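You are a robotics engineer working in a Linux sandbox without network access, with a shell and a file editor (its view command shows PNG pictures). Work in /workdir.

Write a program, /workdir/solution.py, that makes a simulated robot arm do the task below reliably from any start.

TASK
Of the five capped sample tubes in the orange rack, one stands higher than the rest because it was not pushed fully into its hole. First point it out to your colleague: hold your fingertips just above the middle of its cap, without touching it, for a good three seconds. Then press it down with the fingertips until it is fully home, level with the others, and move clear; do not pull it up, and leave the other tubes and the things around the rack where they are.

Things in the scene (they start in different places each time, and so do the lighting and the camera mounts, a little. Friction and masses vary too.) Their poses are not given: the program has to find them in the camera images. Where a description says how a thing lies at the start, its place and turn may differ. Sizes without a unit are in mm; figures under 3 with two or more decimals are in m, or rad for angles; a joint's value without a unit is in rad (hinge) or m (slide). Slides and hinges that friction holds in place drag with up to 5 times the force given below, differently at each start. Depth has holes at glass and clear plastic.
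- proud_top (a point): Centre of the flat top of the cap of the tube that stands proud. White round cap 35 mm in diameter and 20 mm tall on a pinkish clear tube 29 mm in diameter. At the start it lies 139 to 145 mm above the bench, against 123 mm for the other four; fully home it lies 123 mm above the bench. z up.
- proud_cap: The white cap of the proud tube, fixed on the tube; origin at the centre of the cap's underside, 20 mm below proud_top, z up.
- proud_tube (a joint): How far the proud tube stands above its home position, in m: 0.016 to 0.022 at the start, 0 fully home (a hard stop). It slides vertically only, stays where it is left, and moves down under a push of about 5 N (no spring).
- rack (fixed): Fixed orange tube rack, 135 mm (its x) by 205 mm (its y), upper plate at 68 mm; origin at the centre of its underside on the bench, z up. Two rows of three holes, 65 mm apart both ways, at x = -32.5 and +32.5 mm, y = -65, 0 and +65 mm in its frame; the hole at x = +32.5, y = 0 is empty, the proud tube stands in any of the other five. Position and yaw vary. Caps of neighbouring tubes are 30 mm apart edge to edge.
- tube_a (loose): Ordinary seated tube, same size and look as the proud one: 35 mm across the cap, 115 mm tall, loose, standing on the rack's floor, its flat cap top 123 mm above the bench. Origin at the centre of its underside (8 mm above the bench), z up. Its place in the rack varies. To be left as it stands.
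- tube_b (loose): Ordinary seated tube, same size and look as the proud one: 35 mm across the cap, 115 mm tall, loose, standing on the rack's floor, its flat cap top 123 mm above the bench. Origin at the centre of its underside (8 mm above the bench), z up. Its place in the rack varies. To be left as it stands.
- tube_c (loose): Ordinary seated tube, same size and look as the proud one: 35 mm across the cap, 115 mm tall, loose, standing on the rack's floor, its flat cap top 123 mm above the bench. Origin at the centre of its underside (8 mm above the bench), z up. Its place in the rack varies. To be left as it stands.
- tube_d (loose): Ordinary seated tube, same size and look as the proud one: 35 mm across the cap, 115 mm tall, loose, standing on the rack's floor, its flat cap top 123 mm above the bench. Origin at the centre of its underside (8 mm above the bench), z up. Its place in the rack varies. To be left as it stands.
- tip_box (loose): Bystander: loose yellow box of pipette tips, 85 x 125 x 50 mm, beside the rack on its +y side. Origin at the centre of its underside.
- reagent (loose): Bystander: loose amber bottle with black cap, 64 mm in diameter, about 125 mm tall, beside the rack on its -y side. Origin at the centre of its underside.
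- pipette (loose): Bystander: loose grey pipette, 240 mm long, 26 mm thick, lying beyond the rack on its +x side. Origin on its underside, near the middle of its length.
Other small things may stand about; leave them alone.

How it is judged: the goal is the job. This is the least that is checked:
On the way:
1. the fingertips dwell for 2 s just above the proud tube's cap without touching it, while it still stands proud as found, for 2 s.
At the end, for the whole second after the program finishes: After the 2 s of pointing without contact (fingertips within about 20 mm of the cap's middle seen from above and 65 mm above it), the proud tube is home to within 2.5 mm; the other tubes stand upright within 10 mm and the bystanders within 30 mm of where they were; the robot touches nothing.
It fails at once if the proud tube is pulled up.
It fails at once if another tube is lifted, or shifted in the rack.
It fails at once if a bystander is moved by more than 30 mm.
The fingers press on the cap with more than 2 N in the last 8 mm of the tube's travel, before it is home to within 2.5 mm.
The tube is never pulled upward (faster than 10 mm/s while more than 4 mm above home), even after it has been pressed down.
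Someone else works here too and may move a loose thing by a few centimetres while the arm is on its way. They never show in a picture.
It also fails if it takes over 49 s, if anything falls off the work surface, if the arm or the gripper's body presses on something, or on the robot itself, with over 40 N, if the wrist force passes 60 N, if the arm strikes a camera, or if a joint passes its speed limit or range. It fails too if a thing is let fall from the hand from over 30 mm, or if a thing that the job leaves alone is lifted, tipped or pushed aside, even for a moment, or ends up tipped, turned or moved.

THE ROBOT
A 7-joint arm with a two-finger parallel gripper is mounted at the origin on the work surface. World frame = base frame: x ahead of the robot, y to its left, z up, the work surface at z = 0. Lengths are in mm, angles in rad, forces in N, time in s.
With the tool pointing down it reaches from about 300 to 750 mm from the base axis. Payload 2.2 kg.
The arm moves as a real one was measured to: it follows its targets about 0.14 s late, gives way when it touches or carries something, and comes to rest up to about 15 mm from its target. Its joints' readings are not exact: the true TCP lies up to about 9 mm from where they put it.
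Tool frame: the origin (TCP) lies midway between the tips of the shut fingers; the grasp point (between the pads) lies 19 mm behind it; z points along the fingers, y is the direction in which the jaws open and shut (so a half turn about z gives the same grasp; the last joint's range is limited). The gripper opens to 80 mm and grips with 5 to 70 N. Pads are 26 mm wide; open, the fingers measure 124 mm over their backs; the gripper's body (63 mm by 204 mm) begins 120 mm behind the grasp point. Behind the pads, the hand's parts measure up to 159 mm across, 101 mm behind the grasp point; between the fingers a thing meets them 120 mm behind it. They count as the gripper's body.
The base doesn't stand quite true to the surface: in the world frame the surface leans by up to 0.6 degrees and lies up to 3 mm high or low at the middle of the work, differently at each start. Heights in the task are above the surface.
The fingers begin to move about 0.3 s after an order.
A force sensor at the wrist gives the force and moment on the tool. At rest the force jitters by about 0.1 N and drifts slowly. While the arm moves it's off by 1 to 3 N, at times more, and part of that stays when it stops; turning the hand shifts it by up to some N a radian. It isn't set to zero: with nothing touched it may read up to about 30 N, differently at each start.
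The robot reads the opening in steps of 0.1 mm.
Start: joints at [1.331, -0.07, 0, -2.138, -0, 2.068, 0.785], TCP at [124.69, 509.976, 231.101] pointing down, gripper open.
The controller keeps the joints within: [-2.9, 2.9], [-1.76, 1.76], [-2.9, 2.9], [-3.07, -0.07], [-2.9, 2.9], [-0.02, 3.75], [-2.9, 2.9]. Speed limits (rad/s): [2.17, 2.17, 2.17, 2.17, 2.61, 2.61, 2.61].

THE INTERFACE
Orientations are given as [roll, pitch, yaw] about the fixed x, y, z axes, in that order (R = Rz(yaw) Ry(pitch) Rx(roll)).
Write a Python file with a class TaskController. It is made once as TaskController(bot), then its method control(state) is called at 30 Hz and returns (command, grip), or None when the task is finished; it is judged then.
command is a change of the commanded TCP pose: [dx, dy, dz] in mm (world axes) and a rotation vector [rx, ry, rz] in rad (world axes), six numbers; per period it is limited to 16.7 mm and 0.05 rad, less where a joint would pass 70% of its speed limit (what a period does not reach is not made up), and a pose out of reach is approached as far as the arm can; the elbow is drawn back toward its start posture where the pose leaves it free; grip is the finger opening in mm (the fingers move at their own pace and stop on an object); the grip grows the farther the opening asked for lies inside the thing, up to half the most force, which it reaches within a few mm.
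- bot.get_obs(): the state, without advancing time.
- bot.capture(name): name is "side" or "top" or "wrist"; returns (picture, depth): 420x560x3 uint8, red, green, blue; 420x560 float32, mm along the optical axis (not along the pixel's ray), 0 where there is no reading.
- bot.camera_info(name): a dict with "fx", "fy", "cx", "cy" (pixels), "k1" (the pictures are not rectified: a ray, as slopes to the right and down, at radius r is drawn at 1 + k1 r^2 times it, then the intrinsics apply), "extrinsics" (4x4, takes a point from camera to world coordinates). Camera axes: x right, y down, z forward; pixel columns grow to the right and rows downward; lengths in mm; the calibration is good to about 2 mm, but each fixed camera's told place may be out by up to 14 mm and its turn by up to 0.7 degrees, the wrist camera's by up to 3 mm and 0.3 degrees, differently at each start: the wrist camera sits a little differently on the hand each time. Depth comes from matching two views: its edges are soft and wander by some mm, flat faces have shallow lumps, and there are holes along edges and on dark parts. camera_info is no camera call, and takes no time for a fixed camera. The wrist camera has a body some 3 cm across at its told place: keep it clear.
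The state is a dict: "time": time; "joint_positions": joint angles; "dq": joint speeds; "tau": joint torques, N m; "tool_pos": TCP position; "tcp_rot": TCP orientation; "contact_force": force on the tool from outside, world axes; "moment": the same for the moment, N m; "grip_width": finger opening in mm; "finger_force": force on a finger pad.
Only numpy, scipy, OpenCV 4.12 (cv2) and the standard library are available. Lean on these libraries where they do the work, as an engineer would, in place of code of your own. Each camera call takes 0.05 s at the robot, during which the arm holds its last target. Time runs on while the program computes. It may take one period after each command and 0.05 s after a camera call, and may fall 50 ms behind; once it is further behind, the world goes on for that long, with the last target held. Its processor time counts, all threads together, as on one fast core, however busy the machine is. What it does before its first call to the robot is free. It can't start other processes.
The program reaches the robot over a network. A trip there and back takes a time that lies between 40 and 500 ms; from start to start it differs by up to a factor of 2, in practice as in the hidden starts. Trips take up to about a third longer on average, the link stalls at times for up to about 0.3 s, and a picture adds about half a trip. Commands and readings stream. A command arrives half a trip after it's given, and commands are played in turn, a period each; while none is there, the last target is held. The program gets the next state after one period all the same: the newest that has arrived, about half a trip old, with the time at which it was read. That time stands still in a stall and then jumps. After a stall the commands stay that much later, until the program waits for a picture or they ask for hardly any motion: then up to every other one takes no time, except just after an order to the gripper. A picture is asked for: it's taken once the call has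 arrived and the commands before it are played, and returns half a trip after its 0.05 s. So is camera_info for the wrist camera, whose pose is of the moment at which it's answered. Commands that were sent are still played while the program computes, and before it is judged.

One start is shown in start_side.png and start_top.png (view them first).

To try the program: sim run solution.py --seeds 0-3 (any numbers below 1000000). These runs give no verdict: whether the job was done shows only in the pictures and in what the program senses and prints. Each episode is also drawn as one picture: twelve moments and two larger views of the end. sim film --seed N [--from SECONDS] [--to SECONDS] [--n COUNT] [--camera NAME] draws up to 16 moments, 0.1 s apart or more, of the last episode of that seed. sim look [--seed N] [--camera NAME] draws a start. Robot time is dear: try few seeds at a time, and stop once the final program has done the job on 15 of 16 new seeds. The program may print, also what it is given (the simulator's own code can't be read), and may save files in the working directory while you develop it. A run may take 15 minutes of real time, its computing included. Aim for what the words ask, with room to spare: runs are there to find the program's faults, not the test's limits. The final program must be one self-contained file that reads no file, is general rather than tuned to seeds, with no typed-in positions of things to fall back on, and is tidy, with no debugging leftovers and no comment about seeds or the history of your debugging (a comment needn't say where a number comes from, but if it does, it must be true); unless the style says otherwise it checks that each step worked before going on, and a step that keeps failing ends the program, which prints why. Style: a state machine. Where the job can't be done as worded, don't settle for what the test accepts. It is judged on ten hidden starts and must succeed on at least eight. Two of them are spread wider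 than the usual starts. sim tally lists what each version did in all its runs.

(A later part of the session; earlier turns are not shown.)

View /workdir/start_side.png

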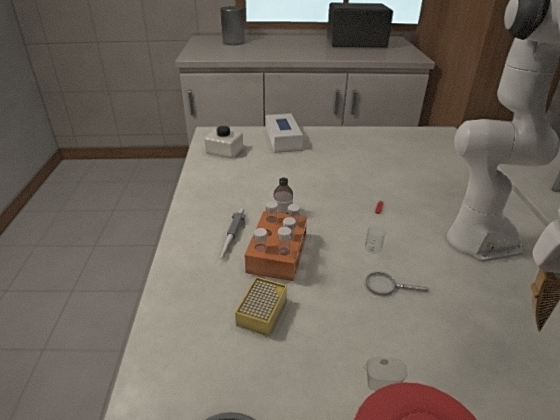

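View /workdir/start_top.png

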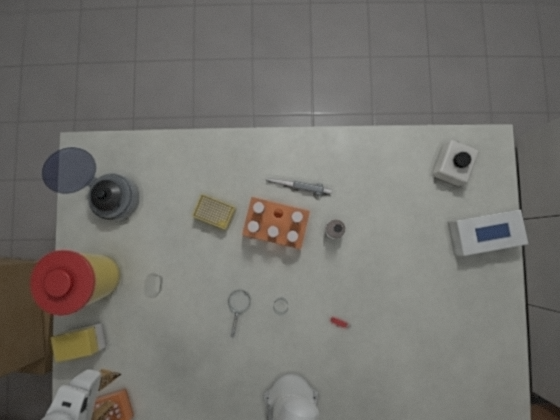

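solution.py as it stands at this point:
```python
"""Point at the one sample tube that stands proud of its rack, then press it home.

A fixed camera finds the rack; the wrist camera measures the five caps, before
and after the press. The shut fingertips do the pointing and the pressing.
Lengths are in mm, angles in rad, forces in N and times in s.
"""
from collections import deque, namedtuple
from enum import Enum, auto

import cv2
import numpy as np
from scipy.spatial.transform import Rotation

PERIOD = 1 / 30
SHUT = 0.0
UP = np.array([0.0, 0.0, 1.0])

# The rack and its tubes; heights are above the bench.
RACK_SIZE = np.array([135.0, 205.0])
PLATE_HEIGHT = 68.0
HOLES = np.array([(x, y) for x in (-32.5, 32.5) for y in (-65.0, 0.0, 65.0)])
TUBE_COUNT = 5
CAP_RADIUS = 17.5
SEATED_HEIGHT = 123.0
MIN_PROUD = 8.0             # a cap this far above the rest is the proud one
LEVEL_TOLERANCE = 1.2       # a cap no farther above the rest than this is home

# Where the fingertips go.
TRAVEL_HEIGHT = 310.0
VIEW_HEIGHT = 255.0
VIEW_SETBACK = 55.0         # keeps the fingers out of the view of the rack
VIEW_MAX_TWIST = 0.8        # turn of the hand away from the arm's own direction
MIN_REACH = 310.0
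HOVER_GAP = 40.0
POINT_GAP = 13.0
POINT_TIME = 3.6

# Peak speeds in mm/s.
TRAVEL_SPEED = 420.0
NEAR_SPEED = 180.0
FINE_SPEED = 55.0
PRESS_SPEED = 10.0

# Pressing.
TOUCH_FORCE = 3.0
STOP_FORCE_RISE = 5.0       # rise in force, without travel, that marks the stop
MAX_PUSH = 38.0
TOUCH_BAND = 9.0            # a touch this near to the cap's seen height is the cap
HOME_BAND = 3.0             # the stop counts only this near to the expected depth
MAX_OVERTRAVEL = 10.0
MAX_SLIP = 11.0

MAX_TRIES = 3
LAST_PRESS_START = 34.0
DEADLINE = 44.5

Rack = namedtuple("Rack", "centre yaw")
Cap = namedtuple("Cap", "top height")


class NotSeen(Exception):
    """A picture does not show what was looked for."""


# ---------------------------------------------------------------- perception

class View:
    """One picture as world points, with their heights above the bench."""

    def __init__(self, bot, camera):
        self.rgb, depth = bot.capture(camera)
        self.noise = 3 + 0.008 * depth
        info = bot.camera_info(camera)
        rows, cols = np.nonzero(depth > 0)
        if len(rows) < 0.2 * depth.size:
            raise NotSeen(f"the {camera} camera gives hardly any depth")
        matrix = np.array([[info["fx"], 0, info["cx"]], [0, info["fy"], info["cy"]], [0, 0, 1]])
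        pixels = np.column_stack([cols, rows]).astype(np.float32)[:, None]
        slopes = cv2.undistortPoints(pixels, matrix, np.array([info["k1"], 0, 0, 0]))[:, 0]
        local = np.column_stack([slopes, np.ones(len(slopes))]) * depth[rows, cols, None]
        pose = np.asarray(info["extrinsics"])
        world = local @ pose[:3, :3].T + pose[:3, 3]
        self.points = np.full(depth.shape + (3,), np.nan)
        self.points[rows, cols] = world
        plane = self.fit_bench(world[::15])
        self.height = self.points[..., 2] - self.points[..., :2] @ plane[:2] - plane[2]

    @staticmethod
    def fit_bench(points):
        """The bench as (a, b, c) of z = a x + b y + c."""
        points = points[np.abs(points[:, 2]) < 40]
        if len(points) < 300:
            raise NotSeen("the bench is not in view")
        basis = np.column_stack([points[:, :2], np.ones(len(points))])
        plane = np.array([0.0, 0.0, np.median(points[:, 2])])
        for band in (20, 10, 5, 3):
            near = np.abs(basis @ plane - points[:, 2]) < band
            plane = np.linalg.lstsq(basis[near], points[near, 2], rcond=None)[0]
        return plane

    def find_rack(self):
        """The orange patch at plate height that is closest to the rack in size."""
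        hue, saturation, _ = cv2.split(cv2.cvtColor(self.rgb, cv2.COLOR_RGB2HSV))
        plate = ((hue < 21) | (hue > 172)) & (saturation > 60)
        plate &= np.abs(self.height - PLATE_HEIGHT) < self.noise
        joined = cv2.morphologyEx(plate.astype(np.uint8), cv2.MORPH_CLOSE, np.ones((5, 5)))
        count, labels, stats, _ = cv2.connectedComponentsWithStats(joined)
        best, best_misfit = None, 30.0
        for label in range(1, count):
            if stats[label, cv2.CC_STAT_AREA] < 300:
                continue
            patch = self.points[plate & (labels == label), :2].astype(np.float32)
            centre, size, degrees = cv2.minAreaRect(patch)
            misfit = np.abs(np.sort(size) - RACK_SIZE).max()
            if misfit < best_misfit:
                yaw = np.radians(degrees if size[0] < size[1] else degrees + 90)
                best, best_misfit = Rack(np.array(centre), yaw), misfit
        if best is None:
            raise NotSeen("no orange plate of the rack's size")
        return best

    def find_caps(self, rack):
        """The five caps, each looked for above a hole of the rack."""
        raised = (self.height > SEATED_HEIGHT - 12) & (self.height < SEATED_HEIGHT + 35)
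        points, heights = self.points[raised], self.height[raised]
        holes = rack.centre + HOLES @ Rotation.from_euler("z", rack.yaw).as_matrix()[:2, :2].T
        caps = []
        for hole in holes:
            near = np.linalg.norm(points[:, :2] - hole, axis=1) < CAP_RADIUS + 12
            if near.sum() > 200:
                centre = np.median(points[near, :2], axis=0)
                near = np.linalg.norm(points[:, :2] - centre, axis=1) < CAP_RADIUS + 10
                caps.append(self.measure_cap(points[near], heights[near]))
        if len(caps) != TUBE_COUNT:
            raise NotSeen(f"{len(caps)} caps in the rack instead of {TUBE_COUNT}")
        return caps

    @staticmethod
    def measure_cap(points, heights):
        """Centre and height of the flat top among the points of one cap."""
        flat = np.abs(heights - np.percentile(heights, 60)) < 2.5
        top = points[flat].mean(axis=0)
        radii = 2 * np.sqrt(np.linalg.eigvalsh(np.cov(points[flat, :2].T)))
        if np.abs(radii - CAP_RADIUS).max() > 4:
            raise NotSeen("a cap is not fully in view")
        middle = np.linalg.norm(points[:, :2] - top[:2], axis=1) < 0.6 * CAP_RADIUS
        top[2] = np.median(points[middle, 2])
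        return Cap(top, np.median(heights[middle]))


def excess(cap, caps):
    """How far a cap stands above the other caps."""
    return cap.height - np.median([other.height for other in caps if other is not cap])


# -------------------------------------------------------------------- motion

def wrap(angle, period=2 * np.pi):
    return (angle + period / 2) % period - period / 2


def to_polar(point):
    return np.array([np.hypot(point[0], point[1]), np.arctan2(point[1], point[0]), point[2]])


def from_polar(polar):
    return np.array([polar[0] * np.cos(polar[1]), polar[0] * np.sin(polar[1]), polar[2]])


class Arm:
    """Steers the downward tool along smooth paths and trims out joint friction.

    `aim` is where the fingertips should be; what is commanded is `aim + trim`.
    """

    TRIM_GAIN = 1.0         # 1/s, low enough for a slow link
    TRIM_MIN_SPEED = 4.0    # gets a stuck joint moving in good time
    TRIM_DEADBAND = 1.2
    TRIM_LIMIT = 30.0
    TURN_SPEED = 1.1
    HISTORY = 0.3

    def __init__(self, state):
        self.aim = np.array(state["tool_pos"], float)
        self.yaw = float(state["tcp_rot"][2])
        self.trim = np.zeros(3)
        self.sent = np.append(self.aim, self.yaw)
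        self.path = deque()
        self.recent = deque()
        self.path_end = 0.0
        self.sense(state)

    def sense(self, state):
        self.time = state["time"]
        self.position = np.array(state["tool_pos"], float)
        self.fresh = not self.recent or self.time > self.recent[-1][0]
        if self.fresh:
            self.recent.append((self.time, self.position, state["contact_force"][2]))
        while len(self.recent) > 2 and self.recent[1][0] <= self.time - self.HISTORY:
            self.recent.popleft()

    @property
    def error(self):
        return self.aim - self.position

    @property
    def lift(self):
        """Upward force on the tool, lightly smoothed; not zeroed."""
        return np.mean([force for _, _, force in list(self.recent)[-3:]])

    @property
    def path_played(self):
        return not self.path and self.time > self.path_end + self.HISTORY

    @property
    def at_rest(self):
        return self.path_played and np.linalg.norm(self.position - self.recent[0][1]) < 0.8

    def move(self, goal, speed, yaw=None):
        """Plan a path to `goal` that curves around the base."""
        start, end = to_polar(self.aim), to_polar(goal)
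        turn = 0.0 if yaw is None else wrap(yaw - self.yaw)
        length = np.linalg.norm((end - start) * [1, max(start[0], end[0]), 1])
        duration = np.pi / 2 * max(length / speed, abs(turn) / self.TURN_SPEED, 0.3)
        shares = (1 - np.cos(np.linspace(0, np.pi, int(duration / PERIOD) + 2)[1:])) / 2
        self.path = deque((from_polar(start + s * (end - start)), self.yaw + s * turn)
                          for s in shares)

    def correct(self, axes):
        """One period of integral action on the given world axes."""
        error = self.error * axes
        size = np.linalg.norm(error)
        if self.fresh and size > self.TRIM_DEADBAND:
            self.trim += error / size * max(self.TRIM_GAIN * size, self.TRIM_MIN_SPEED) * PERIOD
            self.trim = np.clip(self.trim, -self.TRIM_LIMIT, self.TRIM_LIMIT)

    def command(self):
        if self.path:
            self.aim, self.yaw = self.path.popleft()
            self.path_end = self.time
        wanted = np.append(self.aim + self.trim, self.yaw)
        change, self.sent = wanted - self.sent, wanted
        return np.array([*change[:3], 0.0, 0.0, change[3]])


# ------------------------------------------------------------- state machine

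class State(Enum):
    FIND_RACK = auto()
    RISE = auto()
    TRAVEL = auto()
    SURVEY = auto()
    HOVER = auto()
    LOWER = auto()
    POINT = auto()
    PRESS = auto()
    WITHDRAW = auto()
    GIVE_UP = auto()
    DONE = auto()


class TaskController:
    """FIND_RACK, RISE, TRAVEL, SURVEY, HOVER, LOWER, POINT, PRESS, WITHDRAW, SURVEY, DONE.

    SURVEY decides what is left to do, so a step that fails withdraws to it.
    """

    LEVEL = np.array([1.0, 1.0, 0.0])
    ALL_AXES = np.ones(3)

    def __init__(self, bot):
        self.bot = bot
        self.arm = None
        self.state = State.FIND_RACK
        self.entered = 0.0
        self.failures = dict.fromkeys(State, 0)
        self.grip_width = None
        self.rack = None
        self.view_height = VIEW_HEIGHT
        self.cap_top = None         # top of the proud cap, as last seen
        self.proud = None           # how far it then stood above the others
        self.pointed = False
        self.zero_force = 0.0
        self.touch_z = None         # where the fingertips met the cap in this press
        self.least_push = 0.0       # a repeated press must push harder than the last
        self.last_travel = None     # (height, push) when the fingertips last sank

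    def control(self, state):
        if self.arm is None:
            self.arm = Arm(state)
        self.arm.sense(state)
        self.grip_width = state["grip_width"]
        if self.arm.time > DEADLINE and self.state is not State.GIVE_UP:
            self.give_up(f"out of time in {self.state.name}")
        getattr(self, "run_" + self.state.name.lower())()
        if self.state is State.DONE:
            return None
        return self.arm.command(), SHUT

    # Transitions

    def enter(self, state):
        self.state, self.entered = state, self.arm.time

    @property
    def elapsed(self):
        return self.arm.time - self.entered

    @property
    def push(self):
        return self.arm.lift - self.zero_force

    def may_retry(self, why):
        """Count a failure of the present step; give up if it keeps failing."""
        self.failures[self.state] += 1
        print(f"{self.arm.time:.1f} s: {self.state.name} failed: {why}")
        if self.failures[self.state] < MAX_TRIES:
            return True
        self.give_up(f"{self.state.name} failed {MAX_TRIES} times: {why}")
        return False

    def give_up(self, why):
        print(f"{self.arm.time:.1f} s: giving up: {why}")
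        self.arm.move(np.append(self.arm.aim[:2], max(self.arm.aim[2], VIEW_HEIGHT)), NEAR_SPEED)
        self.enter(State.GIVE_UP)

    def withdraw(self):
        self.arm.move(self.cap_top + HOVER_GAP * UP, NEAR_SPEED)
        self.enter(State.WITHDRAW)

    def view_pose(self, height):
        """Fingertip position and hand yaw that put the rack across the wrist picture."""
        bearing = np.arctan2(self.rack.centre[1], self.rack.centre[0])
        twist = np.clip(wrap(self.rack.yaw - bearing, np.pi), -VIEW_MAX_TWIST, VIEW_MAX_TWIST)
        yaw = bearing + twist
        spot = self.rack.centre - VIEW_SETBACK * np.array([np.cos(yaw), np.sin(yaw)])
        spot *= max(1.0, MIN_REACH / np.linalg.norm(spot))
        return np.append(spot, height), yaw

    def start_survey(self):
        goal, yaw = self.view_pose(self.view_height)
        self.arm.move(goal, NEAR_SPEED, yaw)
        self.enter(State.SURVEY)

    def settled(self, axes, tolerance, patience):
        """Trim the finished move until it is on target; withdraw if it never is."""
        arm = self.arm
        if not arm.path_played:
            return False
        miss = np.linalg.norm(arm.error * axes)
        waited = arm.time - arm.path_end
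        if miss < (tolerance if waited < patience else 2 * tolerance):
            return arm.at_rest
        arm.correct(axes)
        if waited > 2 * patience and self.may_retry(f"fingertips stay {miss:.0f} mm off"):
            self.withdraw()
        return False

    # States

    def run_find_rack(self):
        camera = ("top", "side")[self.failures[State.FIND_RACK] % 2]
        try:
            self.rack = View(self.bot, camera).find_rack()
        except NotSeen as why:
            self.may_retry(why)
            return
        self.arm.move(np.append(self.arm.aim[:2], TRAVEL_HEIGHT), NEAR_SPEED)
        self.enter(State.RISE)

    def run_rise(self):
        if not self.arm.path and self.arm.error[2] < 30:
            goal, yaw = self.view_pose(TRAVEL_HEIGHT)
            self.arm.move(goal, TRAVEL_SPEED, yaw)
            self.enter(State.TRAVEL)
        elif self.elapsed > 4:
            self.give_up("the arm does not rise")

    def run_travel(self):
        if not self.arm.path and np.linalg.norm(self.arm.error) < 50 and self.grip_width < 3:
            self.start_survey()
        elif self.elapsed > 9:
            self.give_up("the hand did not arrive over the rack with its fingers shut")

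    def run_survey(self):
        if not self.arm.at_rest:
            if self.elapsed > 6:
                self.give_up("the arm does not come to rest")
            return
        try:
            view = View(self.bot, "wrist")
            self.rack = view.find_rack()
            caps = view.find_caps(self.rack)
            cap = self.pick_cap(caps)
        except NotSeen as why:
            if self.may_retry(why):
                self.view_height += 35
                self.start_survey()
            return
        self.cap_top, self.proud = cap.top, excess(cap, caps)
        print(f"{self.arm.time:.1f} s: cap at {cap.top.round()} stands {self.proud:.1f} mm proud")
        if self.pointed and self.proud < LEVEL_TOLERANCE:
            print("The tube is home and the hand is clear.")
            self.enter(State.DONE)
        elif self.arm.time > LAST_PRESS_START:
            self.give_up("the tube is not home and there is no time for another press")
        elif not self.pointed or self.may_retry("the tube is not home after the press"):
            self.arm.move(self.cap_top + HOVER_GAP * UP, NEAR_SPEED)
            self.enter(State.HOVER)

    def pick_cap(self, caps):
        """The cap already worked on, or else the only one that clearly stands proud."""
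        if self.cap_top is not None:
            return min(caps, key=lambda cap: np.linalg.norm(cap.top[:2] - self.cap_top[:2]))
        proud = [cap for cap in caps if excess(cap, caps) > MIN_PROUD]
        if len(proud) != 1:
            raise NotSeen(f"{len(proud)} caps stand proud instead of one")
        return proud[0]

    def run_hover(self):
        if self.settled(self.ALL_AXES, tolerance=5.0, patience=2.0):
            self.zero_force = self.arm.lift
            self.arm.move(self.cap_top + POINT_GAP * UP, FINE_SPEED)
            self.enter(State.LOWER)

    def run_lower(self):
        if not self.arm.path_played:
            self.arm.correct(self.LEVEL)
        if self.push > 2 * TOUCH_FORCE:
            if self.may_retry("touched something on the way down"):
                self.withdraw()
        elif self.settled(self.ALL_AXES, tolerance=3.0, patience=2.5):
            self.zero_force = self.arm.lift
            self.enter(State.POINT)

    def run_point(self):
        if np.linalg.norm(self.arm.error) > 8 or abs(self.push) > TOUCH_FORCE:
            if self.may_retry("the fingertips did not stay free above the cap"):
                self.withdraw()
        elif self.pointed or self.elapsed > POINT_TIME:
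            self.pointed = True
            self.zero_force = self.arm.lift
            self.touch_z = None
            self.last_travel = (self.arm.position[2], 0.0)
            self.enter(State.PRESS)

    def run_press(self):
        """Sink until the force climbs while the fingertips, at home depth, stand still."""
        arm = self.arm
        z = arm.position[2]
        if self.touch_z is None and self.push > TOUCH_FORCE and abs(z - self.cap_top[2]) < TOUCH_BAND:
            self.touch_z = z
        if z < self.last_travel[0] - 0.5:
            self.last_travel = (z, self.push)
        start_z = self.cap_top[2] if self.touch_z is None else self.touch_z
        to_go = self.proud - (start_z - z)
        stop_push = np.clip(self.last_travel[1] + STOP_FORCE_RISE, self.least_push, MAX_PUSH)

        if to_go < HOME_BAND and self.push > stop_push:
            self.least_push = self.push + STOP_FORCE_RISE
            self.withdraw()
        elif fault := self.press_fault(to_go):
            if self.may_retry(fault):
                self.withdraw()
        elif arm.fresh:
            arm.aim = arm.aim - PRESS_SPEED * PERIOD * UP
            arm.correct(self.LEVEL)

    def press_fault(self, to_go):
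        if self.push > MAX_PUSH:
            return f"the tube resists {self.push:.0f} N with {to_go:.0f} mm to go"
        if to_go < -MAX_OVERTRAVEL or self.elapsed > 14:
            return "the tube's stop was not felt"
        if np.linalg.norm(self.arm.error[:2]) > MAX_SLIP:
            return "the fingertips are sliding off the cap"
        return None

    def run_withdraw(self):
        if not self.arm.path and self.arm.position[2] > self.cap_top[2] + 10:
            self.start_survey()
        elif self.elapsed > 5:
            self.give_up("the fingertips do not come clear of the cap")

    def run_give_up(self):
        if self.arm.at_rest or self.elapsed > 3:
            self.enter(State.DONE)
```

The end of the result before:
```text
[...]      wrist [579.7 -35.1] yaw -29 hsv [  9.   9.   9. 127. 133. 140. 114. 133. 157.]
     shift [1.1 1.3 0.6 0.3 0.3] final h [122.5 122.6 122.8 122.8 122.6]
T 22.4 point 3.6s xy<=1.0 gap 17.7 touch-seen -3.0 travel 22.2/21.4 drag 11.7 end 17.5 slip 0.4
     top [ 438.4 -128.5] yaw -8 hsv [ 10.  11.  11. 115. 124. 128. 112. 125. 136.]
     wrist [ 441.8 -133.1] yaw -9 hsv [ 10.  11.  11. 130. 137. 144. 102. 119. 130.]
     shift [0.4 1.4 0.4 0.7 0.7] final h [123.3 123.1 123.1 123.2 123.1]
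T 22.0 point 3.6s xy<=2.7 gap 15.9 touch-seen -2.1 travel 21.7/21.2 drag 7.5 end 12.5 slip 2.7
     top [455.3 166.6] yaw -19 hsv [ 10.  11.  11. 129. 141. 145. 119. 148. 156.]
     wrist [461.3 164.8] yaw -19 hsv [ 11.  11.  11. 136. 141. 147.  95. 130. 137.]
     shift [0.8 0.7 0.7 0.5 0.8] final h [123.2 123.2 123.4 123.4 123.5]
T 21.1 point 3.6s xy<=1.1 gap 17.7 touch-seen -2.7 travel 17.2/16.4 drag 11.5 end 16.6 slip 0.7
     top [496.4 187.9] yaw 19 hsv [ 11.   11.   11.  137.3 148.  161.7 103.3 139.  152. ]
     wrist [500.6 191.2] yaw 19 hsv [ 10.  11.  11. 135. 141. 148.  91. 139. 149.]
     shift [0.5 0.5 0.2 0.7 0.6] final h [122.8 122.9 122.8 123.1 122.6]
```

```bash
cd /workdir; python3 - <<'E'
s=open('solution.py').read()
def rep(a,b):
    global s
    assert s.count(a)==1,a
    s=s.replace(a,b)
rep("""            self.least_push = self.push + STOP_FORCE_RISE
""","""            self.report(f"pressed {start_z - z:.1f} mm, to a stop felt at {self.push:.0f} N")
            self.least_push = self.push + STOP_FORCE_RISE
""")
rep("""    def may_retry(self, why):""","""    def report(self, text):
        print(f"{self.arm.time:.1f} s: {text}")

    def may_retry(self, why):""")
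rep("""print(f"{self.arm.time:.1f} s: {self.state.name} failed: {why}")""","""self.report(f"{self.state.name} failed: {why}")""")
rep("""print(f"{self.arm.time:.1f} s: giving up: {why}")""","""self.report(f"giving up: {why}")""")
rep("""print(f"{self.arm.time:.1f} s: cap at""","""self.report(f"cap at""")
rep("""print("The tube is home and the hand is clear.")""","""self.report("the tube is home and the hand is clear")""")
rep("""            self.pointed = True
""","""            self.report(f"held {np.linalg.norm(self.arm.error[:2]):.1f} mm from the cap's middle, "
                        f"{self.arm.position[2] - self.cap_top[2]:.0f} mm above it, "
                        f"for {self.elapsed:.1f} s")
            self.pointed = True
""")
rep("""        if self.touch_z is None and self.push > TOUCH_FORCE and abs(z - self.cap_top[2]) < TOUCH_BAND:
""","""        touching = self.push > TOUCH_FORCE and abs(z - self.cap_top[2]) < TOUCH_BAND
        if touching and self.touch_z is None:
""")
open('solution.py','w').write(s)
E
cat solution.py > dev/inject.py; cat >> dev/inject.py <<'E'

_B=TaskController
class _Bot:
    def __init__(s,b): s.b=b
    def capture(s,n):
        im,d=s.b.capture(n); return (im*0,d) if n=='top' else (im,d)
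    def camera_info(s,n): return s.b.camera_info(n)
class TaskController(_B):
    cut=False
    def __init__(s,b): super().__init__(_Bot(b))
    def run_press(s):
        if not s.cut and s.touch_z is not None and s.proud-(s.touch_z-s.arm.position[2])<6:
            s.cut=True; s.least_push=s.push+STOP_FORCE_RISE; s.withdraw()
        else: super().run_press()
E
sim run dev/inject.py --seeds 6
```

```text
seed 6: ran (33.79 s, 0.2 s of it while the program computed)
  peaks (forces smoothed over 0.04 s; joint_speed as a share of its limit): {'wrist_N': 23.12, 'joint_speed': 0.25}
  printed:
    0.0 s: FIND_RACK failed: no orange plate of the rack's size
    5.7 s: cap at [ 412. -127.  153.] stands 21.2 mm proud
    13.8 s: held 0.6 mm from the cap's middle, 15 mm above it, for 3.6 s
    21.7 s: cap at [ 412. -127.  135.] stands 3.8 mm proud
    21.7 s: SURVEY failed: the tube is not home after the press
    24.7 s: held 0.9 mm from the cap's middle, 15 mm above it, for 0.0 s
    29.9 s: pressed 4.8 mm, to a stop felt at 20 N
    32.1 s: cap at [ 412. -127.  132.] stands -0.0 mm proud
    32.1 s: the tube is home and the hand is clear
seed 6 drawn, picture: /workdir/pics/film_15_6.png
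1 run
```

```bash
cd /workdir; python3 - <<'E'
s=open('solution.py').read()
a=s.index("        elif self.pointed or self.elapsed > POINT_TIME:"); b=s.index("    def run_press")
s=s[:a]+'''        elif self.elapsed > POINT_TIME:
            self.report(f"pointed for {self.elapsed:.1f} s, "
                        f"{np.linalg.norm(self.arm.error[:2]):.1f} mm from the cap's middle and "
                        f"{self.arm.position[2] - self.cap_top[2]:.0f} mm above it")
            self.pointed = True
            self.start_press()

'''+s[b:]
s=s.replace('''            self.zero_force = self.arm.lift
            self.enter(State.POINT)
''','''            if self.pointed:
                self.start_press()
            else:
                self.zero_force = self.arm.lift
                self.enter(State.POINT)
''')
s=s.replace('''    def settled(self''','''    def start_press(self):
        self.zero_force = self.arm.lift
        self.touch_z = None
        self.last_travel = (self.arm.position[2], 0.0)
        self.enter(State.PRESS)

    def settled(self''')
open('solution.py','w').write(s)
E
sim run solution.py --seeds 100-107
```

```text
seed 100: ran (23.71 s)
  peaks (forces smoothed over 0.04 s; joint_speed as a share of its limit): {'wrist_N': 24.95, 'joint_speed': 0.23}
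  printed:
    5.0 s: cap at [555. -32. 146.] stands 17.3 mm proud
    12.1 s: pointed for 3.6 s, 1.7 mm from the cap's middle and 13 mm above it
    19.5 s: pressed 18.7 mm, to a stop felt at 22 N
    22.0 s: cap at [556. -33. 129.] stands -0.1 mm proud
    22.0 s: the tube is home and the hand is clear
seed 101: ran (22.81 s)
  peaks (forces smoothed over 0.04 s; joint_speed as a share of its limit): {'wrist_N': 20.98, 'joint_speed': 0.24}
  printed:
    5.4 s: cap at [ 455. -163.  144.] stands 18.3 mm proud
    12.0 s: pointed for 3.6 s, 0.3 mm from the cap's middle and 14 mm above it
    18.7 s: pressed 19.3 mm, to a stop felt at 17 N
    21.2 s: cap at [ 455. -164.  126.] stands -0.1 mm proud
    21.2 s: the tube is home and the hand is clear
seed 102: ran (25.75 s, 0.21 s of it while the program computed)
  peaks (forces smoothed over 0.04 s; joint_speed as a share of its limit): {'wrist_N': 21.44, 'joint_speed': 0.25}
  printed:
    5.3 s: cap at [500.  50. 141.] stands 19.6 mm proud
    14.9 s: pointed for 3.6 s, 1.8 mm from the cap's middle and 12 mm above it
    20.9 s: pressed 20.5 mm, to a stop felt at 17 N
    23.9 s: cap at [500.  49. 121.] stands -0.1 mm proud
    23.9 s: the tube is home and the hand is clear
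seed 103: ran (25.82 s, 0.05 s of it while the program computed)
  peaks (forces smoothed over 0.04 s; joint_speed as a share of its limit): {'wrist_N': 20.54, 'joint_speed': 0.27}
  printed:
    6.2 s: cap at [ 490. -244.  142.] stands 17.6 mm proud
    14.1 s: pointed for 3.6 s, 2.2 mm from the cap's middle and 14 mm above it
    21.1 s: pressed 18.7 mm, to a stop felt at 17 N
    24.1 s: cap at [ 489. -245.  125.] stands 0.3 mm proud
    24.1 s: the tube is home and the hand is clear
seed 104: ran (25.04 s, 0.1 s of it while the program computed)
  peaks (forces smoothed over 0.04 s; joint_speed as a share of its limit): {'wrist_N': 19.98, 'joint_speed': 0.25}
  printed:
    5.4 s: cap at [625.  79. 145.] stands 16.4 mm proud
    13.3 s: pointed for 3.6 s, 3.1 mm from the cap's middle and 12 mm above it
    20.3 s: pressed 17.4 mm, to a stop felt at 18 N
    23.2 s: cap at [625.  79. 128.] stands -0.1 mm proud
    23.2 s: the tube is home and the hand is clear
seed 105: ran (24.27 s, 0.05 s of it while the program computed)
  peaks (forces smoothed over 0.04 s; joint_speed as a share of its limit): {'wrist_N': 14.46, 'joint_speed': 0.21}
  printed:
    5.7 s: cap at [616. 146. 148.] stands 17.6 mm proud
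    14.3 s: pointed for 3.6 s, 0.2 mm from the cap's middle and 15 mm above it
    20.2 s: pressed 18.4 mm, to a stop felt at 13 N
    22.4 s: cap at [616. 145. 130.] stands 0.0 mm proud
    22.4 s: the tube is home and the hand is clear
seed 106: ran (24.86 s, 0.06 s of it while the program computed)
  peaks (forces smoothed over 0.04 s; joint_speed as a share of its limit): {'wrist_N': 16.4, 'joint_speed': 0.24}
  printed:
    5.5 s: cap at [543. -40. 146.] stands 21.5 mm proud
    13.6 s: pointed for 3.6 s, 2.6 mm from the cap's middle and 14 mm above it
    20.2 s: pressed 22.2 mm, to a stop felt at 14 N
    23.0 s: cap at [543. -40. 125.] stands 0.0 mm proud
    23.0 s: the tube is home and the hand is clear
seed 107: ran (23.07 s, 0.2 s of it while the program computed)
  peaks (forces smoothed over 0.04 s; joint_speed as a share of its limit): {'wrist_N': 16.94, 'joint_speed': 0.23}
  printed:
    5.8 s: cap at [539. -99. 142.] stands 17.2 mm proud
    13.2 s: pointed for 3.6 s, 2.3 mm from the cap's middle and 14 mm above it
    18.9 s: pressed 17.9 mm, to a stop felt at 15 N
    21.4 s: cap at [539. -99. 125.] stands 0.1 mm proud
    21.4 s: the tube is home and the hand is clear
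seed 100 drawn, picture: /workdir/pics/film_23_100.png
seed 101 drawn, picture: /workdir/pics/film_23_101.png
seed 102 drawn, picture: /workdir/pics/film_23_102.png
seed 103 drawn, picture: /workdir/pics/film_23_103.png
seed 104 drawn, picture: /workdir/pics/film_23_104.png
seed 105 drawn, picture: /workdir/pics/film_23_105.png
seed 106 drawn, picture: /workdir/pics/film_23_106.png
seed 107 drawn, picture: /workdir/pics/film_23_107.png
8 run
```

```bash
cd /workdir; sim run solution.py --seeds 108-115; sim tally
python3 - <<'E'
import cv2,glob,numpy as np
t=[]
for s in range(100,116):
    im=cv2.imread(sorted(glob.glob(f'pics/film_*_{s}.png'))[-1]); w=cv2.resize(im[675:,:600],(480,360)); cv2.putText(w,str(s),(400,350),0,1,(0,255,255),2); t.append(w)
cv2.imwrite('pics/ends.png',np.vstack([np.hstack(t[i:i+4]) for i in range(0,16,4)]))
E
```

View /workdir/pics/ends.png

```text
seed 108: ran (24.62 s, 0.05 s of it while the program computed)
  peaks (forces smoothed over 0.04 s; joint_speed as a share of its limit): {'wrist_N': 21.92, 'joint_speed': 0.24}
  printed:
    4.9 s: cap at [631.  91. 146.] stands 18.2 mm proud
    12.8 s: pointed for 3.6 s, 3.0 mm from the cap's middle and 13 mm above it
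    19.9 s: pressed 19.4 mm, to a stop felt at 20 N
    22.8 s: cap at [631.  91. 128.] stands 0.0 mm proud
    22.8 s: the tube is home and the hand is clear
seed 109: ran (24.06 s, 0.05 s of it while the program computed)
  peaks (forces smoothed over 0.04 s; joint_speed as a share of its limit): {'wrist_N': 19.21, 'joint_speed': 0.25}
  printed:
    4.5 s: cap at [620. 150. 146.] stands 17.9 mm proud
    12.7 s: pointed for 3.6 s, 2.8 mm from the cap's middle and 13 mm above it
    19.5 s: pressed 18.9 mm, to a stop felt at 17 N
    22.4 s: cap at [621. 150. 128.] stands -0.1 mm proud
    22.4 s: the tube is home and the hand is clear
seed 110: ran (24.47 s, 0.17 s of it while the program computed)
  peaks (forces smoothed over 0.04 s; joint_speed as a share of its limit): {'wrist_N': 18.2, 'joint_speed': 0.25}
  printed:
    5.1 s: cap at [570. 162. 147.] stands 17.7 mm proud
    13.0 s: pointed for 3.6 s, 2.2 mm from the cap's middle and 13 mm above it
    19.9 s: pressed 18.7 mm, to a stop felt at 16 N
    22.7 s: cap at [570. 161. 129.] stands -0.1 mm proud
    22.7 s: the tube is home and the hand is clear
seed 111: ran (27.08 s)
  peaks (forces smoothed over 0.04 s; joint_speed as a share of its limit): {'wrist_N': 21.47, 'joint_speed': 0.26}
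  printed:
    7.2 s: cap at [ 635. -293.  150.] stands 18.9 mm proud
    14.8 s: pointed for 3.6 s, 1.4 mm from the cap's middle and 12 mm above it
    22.7 s: pressed 20.3 mm, to a stop felt at 20 N
    25.5 s: cap at [ 635. -294.  131.] stands 0.0 mm proud
    25.5 s: the tube is home and the hand is clear
seed 112: ran (22.83 s, 0.06 s of it while the program computed)
  peaks (forces smoothed over 0.04 s; joint_speed as a share of its limit): {'wrist_N': 13.5, 'joint_speed': 0.19}
  printed:
    4.8 s: cap at [572.   2. 145.] stands 21.5 mm proud
    12.4 s: pointed for 3.6 s, 2.8 mm from the cap's middle and 12 mm above it
    18.5 s: pressed 21.9 mm, to a stop felt at 12 N
    21.1 s: cap at [573.   1. 124.] stands -0.1 mm proud
    21.1 s: the tube is home and the hand is clear
seed 113: ran (23.89 s, 0.1 s of it while the program computed)
  peaks (forces smoothed over 0.04 s; joint_speed as a share of its limit): {'wrist_N': 21.47, 'joint_speed': 0.24}
  printed:
    5.5 s: cap at [538. -73. 147.] stands 18.0 mm proud
    12.5 s: pointed for 3.6 s, 0.9 mm from the cap's middle and 13 mm above it
    19.5 s: pressed 19.1 mm, to a stop felt at 18 N
    22.1 s: cap at [537. -74. 129.] stands 0.1 mm proud
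    22.1 s: the tube is home and the hand is clear
seed 114: ran (25.85 s, 0.06 s of it while the program computed)
  peaks (forces smoothed over 0.04 s; joint_speed as a share of its limit): {'wrist_N': 19.44, 'joint_speed': 0.23}
  printed:
    5.7 s: cap at [ 615. -103.  146.] stands 21.6 mm proud
    14.0 s: pointed for 3.6 s, 3.4 mm from the cap's middle and 12 mm above it
    21.1 s: pressed 22.9 mm, to a stop felt at 17 N
    24.1 s: cap at [ 616. -102.  124.] stands -0.3 mm proud
    24.1 s: the tube is home and the hand is clear
seed 115: ran (22.9 s, 0.05 s of it while the program computed)
  peaks (forces smoothed over 0.04 s; joint_speed as a share of its limit): {'wrist_N': 19.85, 'joint_speed': 0.22}
  printed:
    5.0 s: cap at [562.  62. 141.] stands 20.3 mm proud
    12.1 s: pointed for 3.6 s, 1.8 mm from the cap's middle and 13 mm above it
    18.6 s: pressed 21.2 mm, to a stop felt at 17 N
    20.9 s: cap at [561.  63. 121.] stands 0.2 mm proud
    20.9 s: the tube is home and the hand is clear
seed 108 drawn, picture: /workdir/pics/film_31_108.png
seed 109 drawn, picture: /workdir/pics/film_31_109.png
seed 110 drawn, picture: /workdir/pics/film_31_110.png
seed 111 drawn, picture: /workdir/pics/film_31_111.png
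seed 112 drawn, picture: /workdir/pics/film_31_112.png
seed 113 drawn, picture: /workdir/pics/film_31_113.png
seed 114 drawn, picture: /workdir/pics/film_31_114.png
seed 115 drawn, picture: /workdir/pics/film_31_115.png
8 run
version 1, dev/probe0.py: 3 runs, on seeds 0-2; peak wrist force 0 N, highest fall 0 mm, largest shift of a thing to be left alone 0 mm
version 2, dev/probe1.py: 2 runs, on seeds 0-1; peak wrist force 2 N, highest fall 0 mm, largest shift of a thing to be left alone 0 mm
version 3, dev/logged.py: 3 runs, on seeds 0-2; peak wrist force 21 N, highest fall 0 mm, largest shift of a thing to be left alone 0 mm
version 4, dev/logged.py: 6 runs, on seeds 3-8; peak wrist force 21 N, highest fall 0 mm, largest shift of a thing to be left alone 0 mm
version 5, dev/inject.py: 1 runs, on seeds 6; peak wrist force 23 N, highest fall 0 mm, largest shift of a thing to be left alone 0 mm
version 6, solution.py as it stands: 16 runs, on seeds 100-115; peak wrist force 25 N, highest fall 0 mm, largest shift of a thing to be left alone 0 mm
```

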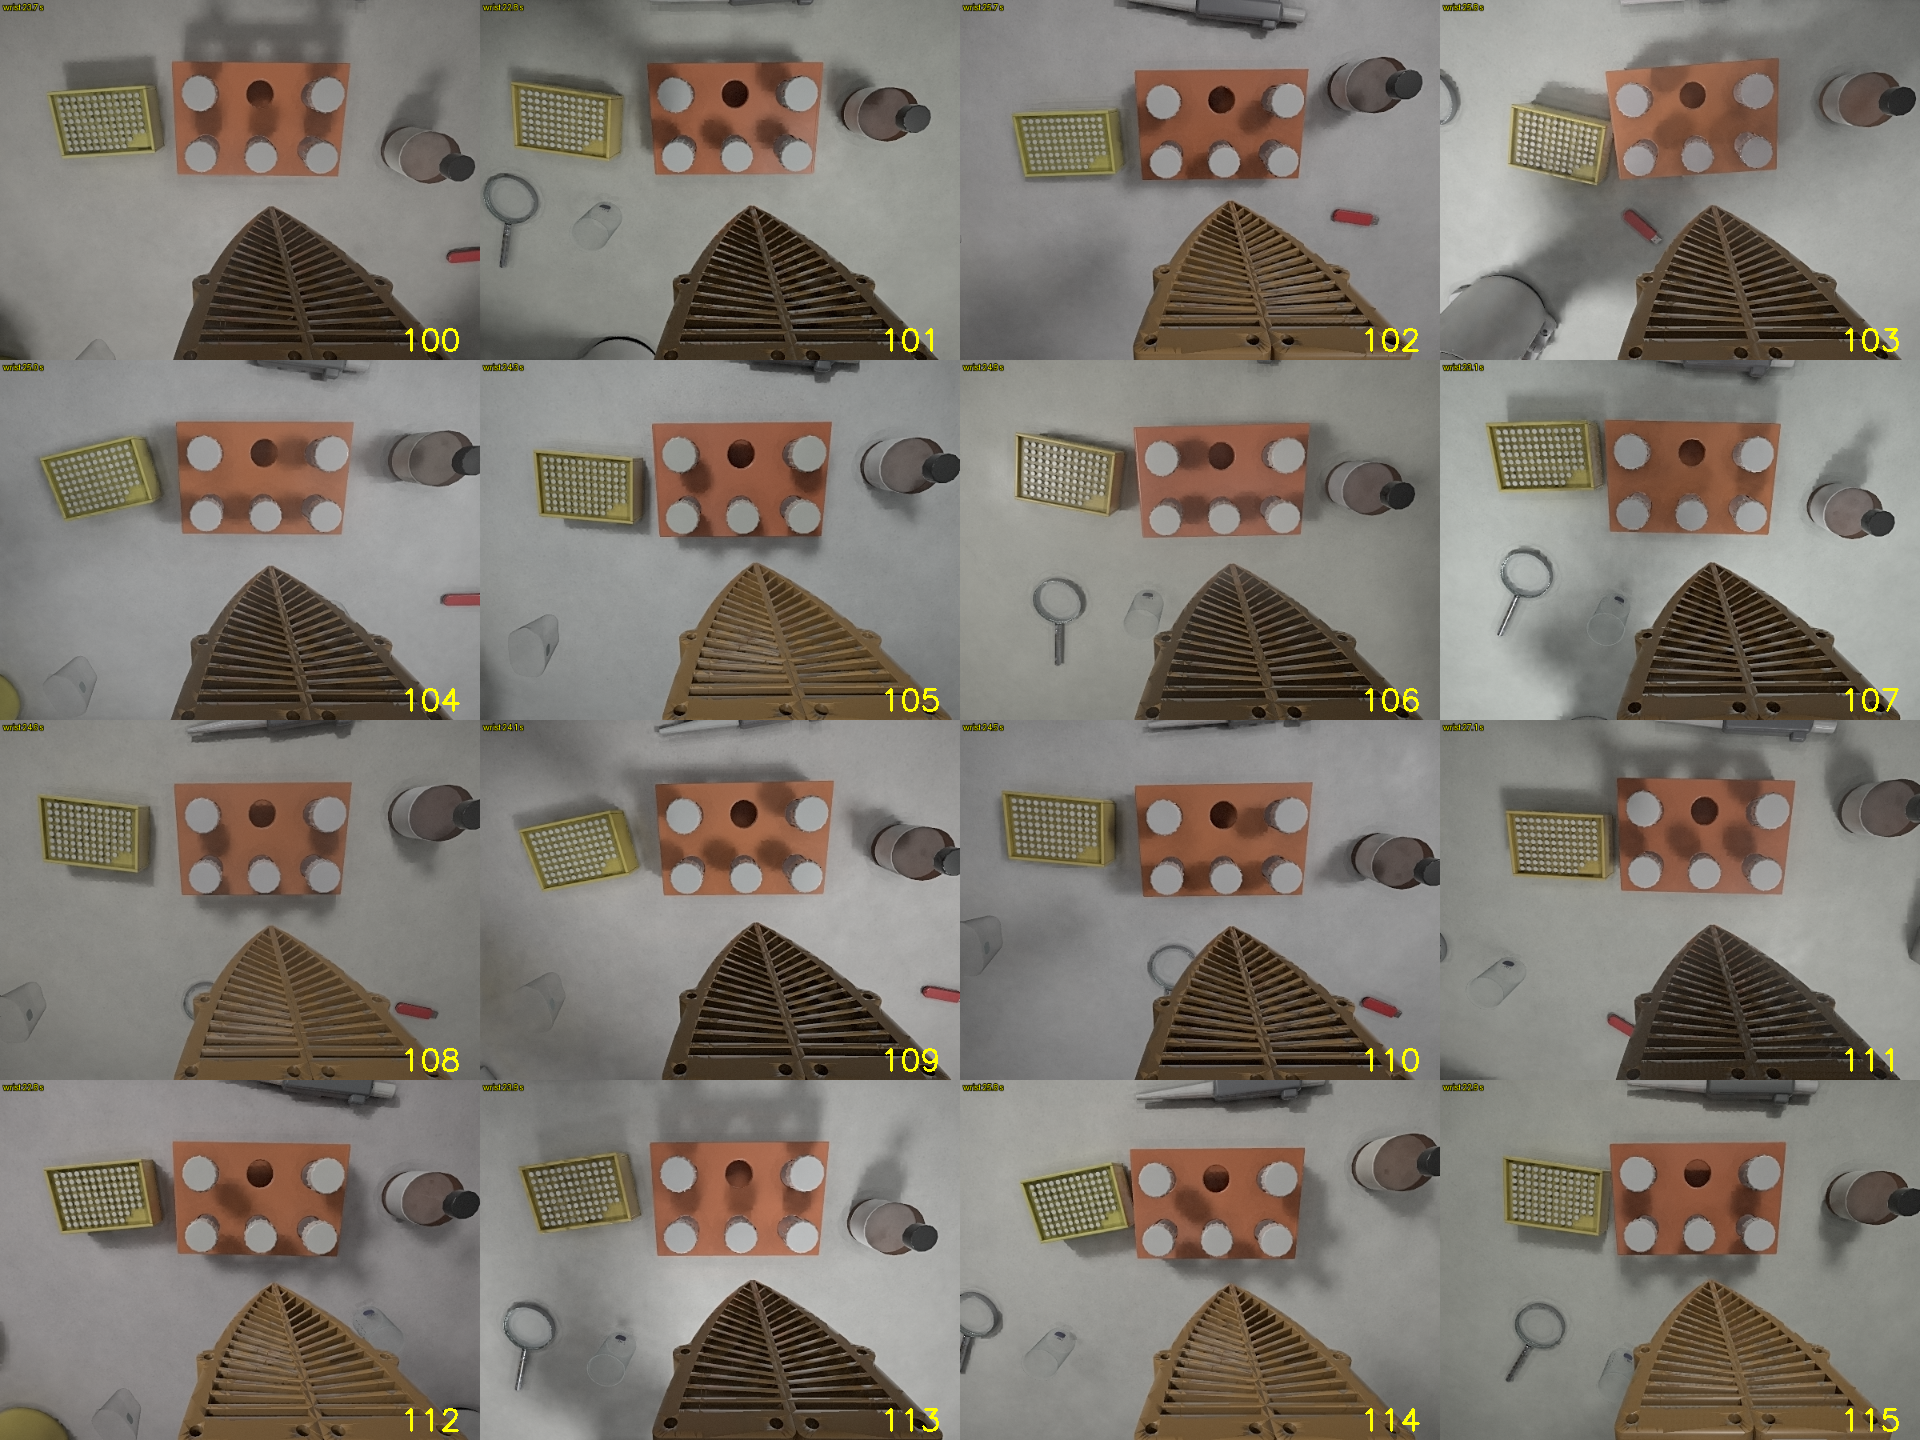

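```bash
cd /workdir; sed -n '235,$p' solution.py; grep -nE 'open\(|pickle|seed' solution.py
```

```text
            self.trim = np.clip(self.trim, -self.TRIM_LIMIT, self.TRIM_LIMIT)

    def command(self):
        if self.path:
            self.aim, self.yaw = self.path.popleft()
            self.path_end = self.time
        wanted = np.append(self.aim + self.trim, self.yaw)
        change, self.sent = wanted - self.sent, wanted
        return np.array([*change[:3], 0.0, 0.0, change[3]])


# ------------------------------------------------------------- state machine

class State(Enum):
    FIND_RACK = auto()
    RISE = auto()
    TRAVEL = auto()
    SURVEY = auto()
    HOVER = auto()
    LOWER = auto()
    POINT = auto()
    PRESS = auto()
    WITHDRAW = auto()
    GIVE_UP = auto()
    DONE = auto()


class TaskController:
    """FIND_RACK, RISE, TRAVEL, SURVEY, HOVER, LOWER, POINT, PRESS, WITHDRAW, SURVEY, DONE.

    SURVEY decides what is left to do, so a step that fails withdraws to it.
    """

    LEVEL = np.array([1.0, 1.0, 0.0])
    ALL_AXES = np.ones(3)

    def __init__(self, bot):
        self.bot = bot
        self.arm = None
        self.state = State.FIND_RACK
        self.entered = 0.0
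        self.failures = dict.fromkeys(State, 0)
        self.grip_width = None
        self.rack = None
        self.view_height = VIEW_HEIGHT
        self.cap_top = None         # top of the proud cap, as last seen
        self.proud = None           # how far it then stood above the others
        self.pointed = False
        self.zero_force = 0.0
        self.touch_z = None         # where the fingertips met the cap in this press
        self.least_push = 0.0       # a repeated press must push harder than the last
        self.last_travel = None     # (height, push) when the fingertips last sank

    def control(self, state):
        if self.arm is None:
            self.arm = Arm(state)
        self.arm.sense(state)
        self.grip_width = state["grip_width"]
        if self.arm.time > DEADLINE and self.state is not State.GIVE_UP:
            self.give_up(f"out of time in {self.state.name}")
        getattr(self, "run_" + self.state.name.lower())()
        if self.state is State.DONE:
            return None
        return self.arm.command(), SHUT

    # Transitions

    def enter(self, state):
        self.state, self.entered = state, self.arm.time

    @property
    def elapsed(self):
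        return self.arm.time - self.entered

    @property
    def push(self):
        return self.arm.lift - self.zero_force

    def report(self, text):
        print(f"{self.arm.time:.1f} s: {text}")

    def may_retry(self, why):
        """Count a failure of the present step; give up if it keeps failing."""
        self.failures[self.state] += 1
        self.report(f"{self.state.name} failed: {why}")
        if self.failures[self.state] < MAX_TRIES:
            return True
        self.give_up(f"{self.state.name} failed {MAX_TRIES} times: {why}")
        return False

    def give_up(self, why):
        self.report(f"giving up: {why}")
        self.arm.move(np.append(self.arm.aim[:2], max(self.arm.aim[2], VIEW_HEIGHT)), NEAR_SPEED)
        self.enter(State.GIVE_UP)

    def withdraw(self):
        self.arm.move(self.cap_top + HOVER_GAP * UP, NEAR_SPEED)
        self.enter(State.WITHDRAW)

    def view_pose(self, height):
        """Fingertip position and hand yaw that put the rack across the wrist picture."""
        bearing = np.arctan2(self.rack.centre[1], self.rack.centre[0])
        twist = np.clip(wrap(self.rack.yaw - bearing, np.pi), -VIEW_MAX_TWIST, VIEW_MAX_TWIST)
        yaw = bearing + twist
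        spot = self.rack.centre - VIEW_SETBACK * np.array([np.cos(yaw), np.sin(yaw)])
        spot *= max(1.0, MIN_REACH / np.linalg.norm(spot))
        return np.append(spot, height), yaw

    def start_survey(self):
        goal, yaw = self.view_pose(self.view_height)
        self.arm.move(goal, NEAR_SPEED, yaw)
        self.enter(State.SURVEY)

    def start_press(self):
        self.zero_force = self.arm.lift
        self.touch_z = None
        self.last_travel = (self.arm.position[2], 0.0)
        self.enter(State.PRESS)

    def settled(self, axes, tolerance, patience):
        """Trim the finished move until it is on target; withdraw if it never is."""
        arm = self.arm
        if not arm.path_played:
            return False
        miss = np.linalg.norm(arm.error * axes)
        waited = arm.time - arm.path_end
        if miss < (tolerance if waited < patience else 2 * tolerance):
            return arm.at_rest
        arm.correct(axes)
        if waited > 2 * patience and self.may_retry(f"fingertips stay {miss:.0f} mm off"):
            self.withdraw()
        return False

    # States

    def run_find_rack(self):
        camera = ("top", "side")[self.failures[State.FIND_RACK] % 2]
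        try:
            self.rack = View(self.bot, camera).find_rack()
        except NotSeen as why:
            self.may_retry(why)
            return
        self.arm.move(np.append(self.arm.aim[:2], TRAVEL_HEIGHT), NEAR_SPEED)
        self.enter(State.RISE)

    def run_rise(self):
        if not self.arm.path and self.arm.error[2] < 30:
            goal, yaw = self.view_pose(TRAVEL_HEIGHT)
            self.arm.move(goal, TRAVEL_SPEED, yaw)
            self.enter(State.TRAVEL)
        elif self.elapsed > 4:
            self.give_up("the arm does not rise")

    def run_travel(self):
        if not self.arm.path and np.linalg.norm(self.arm.error) < 50 and self.grip_width < 3:
            self.start_survey()
        elif self.elapsed > 9:
            self.give_up("the hand did not arrive over the rack with its fingers shut")

    def run_survey(self):
        if not self.arm.at_rest:
            if self.elapsed > 6:
                self.give_up("the arm does not come to rest")
            return
        try:
            view = View(self.bot, "wrist")
            self.rack = view.find_rack()
            caps = view.find_caps(self.rack)
            cap = self.pick_cap(caps)
        except NotSeen as why:
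            if self.may_retry(why):
                self.view_height += 35
                self.start_survey()
            return
        self.cap_top, self.proud = cap.top, excess(cap, caps)
        self.report(f"cap at {cap.top.round()} stands {self.proud:.1f} mm proud")
        if self.pointed and self.proud < LEVEL_TOLERANCE:
            self.report("the tube is home and the hand is clear")
            self.enter(State.DONE)
        elif self.arm.time > LAST_PRESS_START:
            self.give_up("the tube is not home and there is no time for another press")
        elif not self.pointed or self.may_retry("the tube is not home after the press"):
            self.arm.move(self.cap_top + HOVER_GAP * UP, NEAR_SPEED)
            self.enter(State.HOVER)

    def pick_cap(self, caps):
        """The cap already worked on, or else the only one that clearly stands proud."""
        if self.cap_top is not None:
            return min(caps, key=lambda cap: np.linalg.norm(cap.top[:2] - self.cap_top[:2]))
        proud = [cap for cap in caps if excess(cap, caps) > MIN_PROUD]
        if len(proud) != 1:
            raise NotSeen(f"{len(proud)} caps stand proud instead of one")
        return proud[0]

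    def run_hover(self):
        if self.settled(self.ALL_AXES, tolerance=5.0, patience=2.0):
            self.zero_force = self.arm.lift
            self.arm.move(self.cap_top + POINT_GAP * UP, FINE_SPEED)
            self.enter(State.LOWER)

    def run_lower(self):
        if not self.arm.path_played:
            self.arm.correct(self.LEVEL)
        if self.push > 2 * TOUCH_FORCE:
            if self.may_retry("touched something on the way down"):
                self.withdraw()
        elif self.settled(self.ALL_AXES, tolerance=3.0, patience=2.5):
            if self.pointed:
                self.start_press()
            else:
                self.zero_force = self.arm.lift
                self.enter(State.POINT)

    def run_point(self):
        if np.linalg.norm(self.arm.error) > 8 or abs(self.push) > TOUCH_FORCE:
            if self.may_retry("the fingertips did not stay free above the cap"):
                self.withdraw()
        elif self.elapsed > POINT_TIME:
            self.report(f"pointed for {self.elapsed:.1f} s, "
                        f"{np.linalg.norm(self.arm.error[:2]):.1f} mm from the cap's middle and "
                        f"{self.arm.position[2] - self.cap_top[2]:.0f} mm above it")
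            self.pointed = True
            self.start_press()

    def run_press(self):
        """Sink until the force climbs while the fingertips, at home depth, stand still."""
        arm = self.arm
        z = arm.position[2]
        touching = self.push > TOUCH_FORCE and abs(z - self.cap_top[2]) < TOUCH_BAND
        if touching and self.touch_z is None:
            self.touch_z = z
        if z < self.last_travel[0] - 0.5:
            self.last_travel = (z, self.push)
        start_z = self.cap_top[2] if self.touch_z is None else self.touch_z
        to_go = self.proud - (start_z - z)
        stop_push = np.clip(self.last_travel[1] + STOP_FORCE_RISE, self.least_push, MAX_PUSH)

        if to_go < HOME_BAND and self.push > stop_push:
            self.report(f"pressed {start_z - z:.1f} mm, to a stop felt at {self.push:.0f} N")
            self.least_push = self.push + STOP_FORCE_RISE
            self.withdraw()
        elif fault := self.press_fault(to_go):
            if self.may_retry(fault):
                self.withdraw()
        elif arm.fresh:
            arm.aim = arm.aim - PRESS_SPEED * PERIOD * UP
            arm.correct(self.LEVEL)

    def press_fault(self, to_go):
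        if self.push > MAX_PUSH:
            return f"the tube resists {self.push:.0f} N with {to_go:.0f} mm to go"
        if to_go < -MAX_OVERTRAVEL or self.elapsed > 14:
            return "the tube's stop was not felt"
        if np.linalg.norm(self.arm.error[:2]) > MAX_SLIP:
            return "the fingertips are sliding off the cap"
        return None

    def run_withdraw(self):
        if not self.arm.path and self.arm.position[2] > self.cap_top[2] + 10:
            self.start_survey()
        elif self.elapsed > 5:
            self.give_up("the fingertips do not come clear of the cap")

    def run_give_up(self):
        if self.arm.at_rest or self.elapsed > 3:
            self.enter(State.DONE)
```

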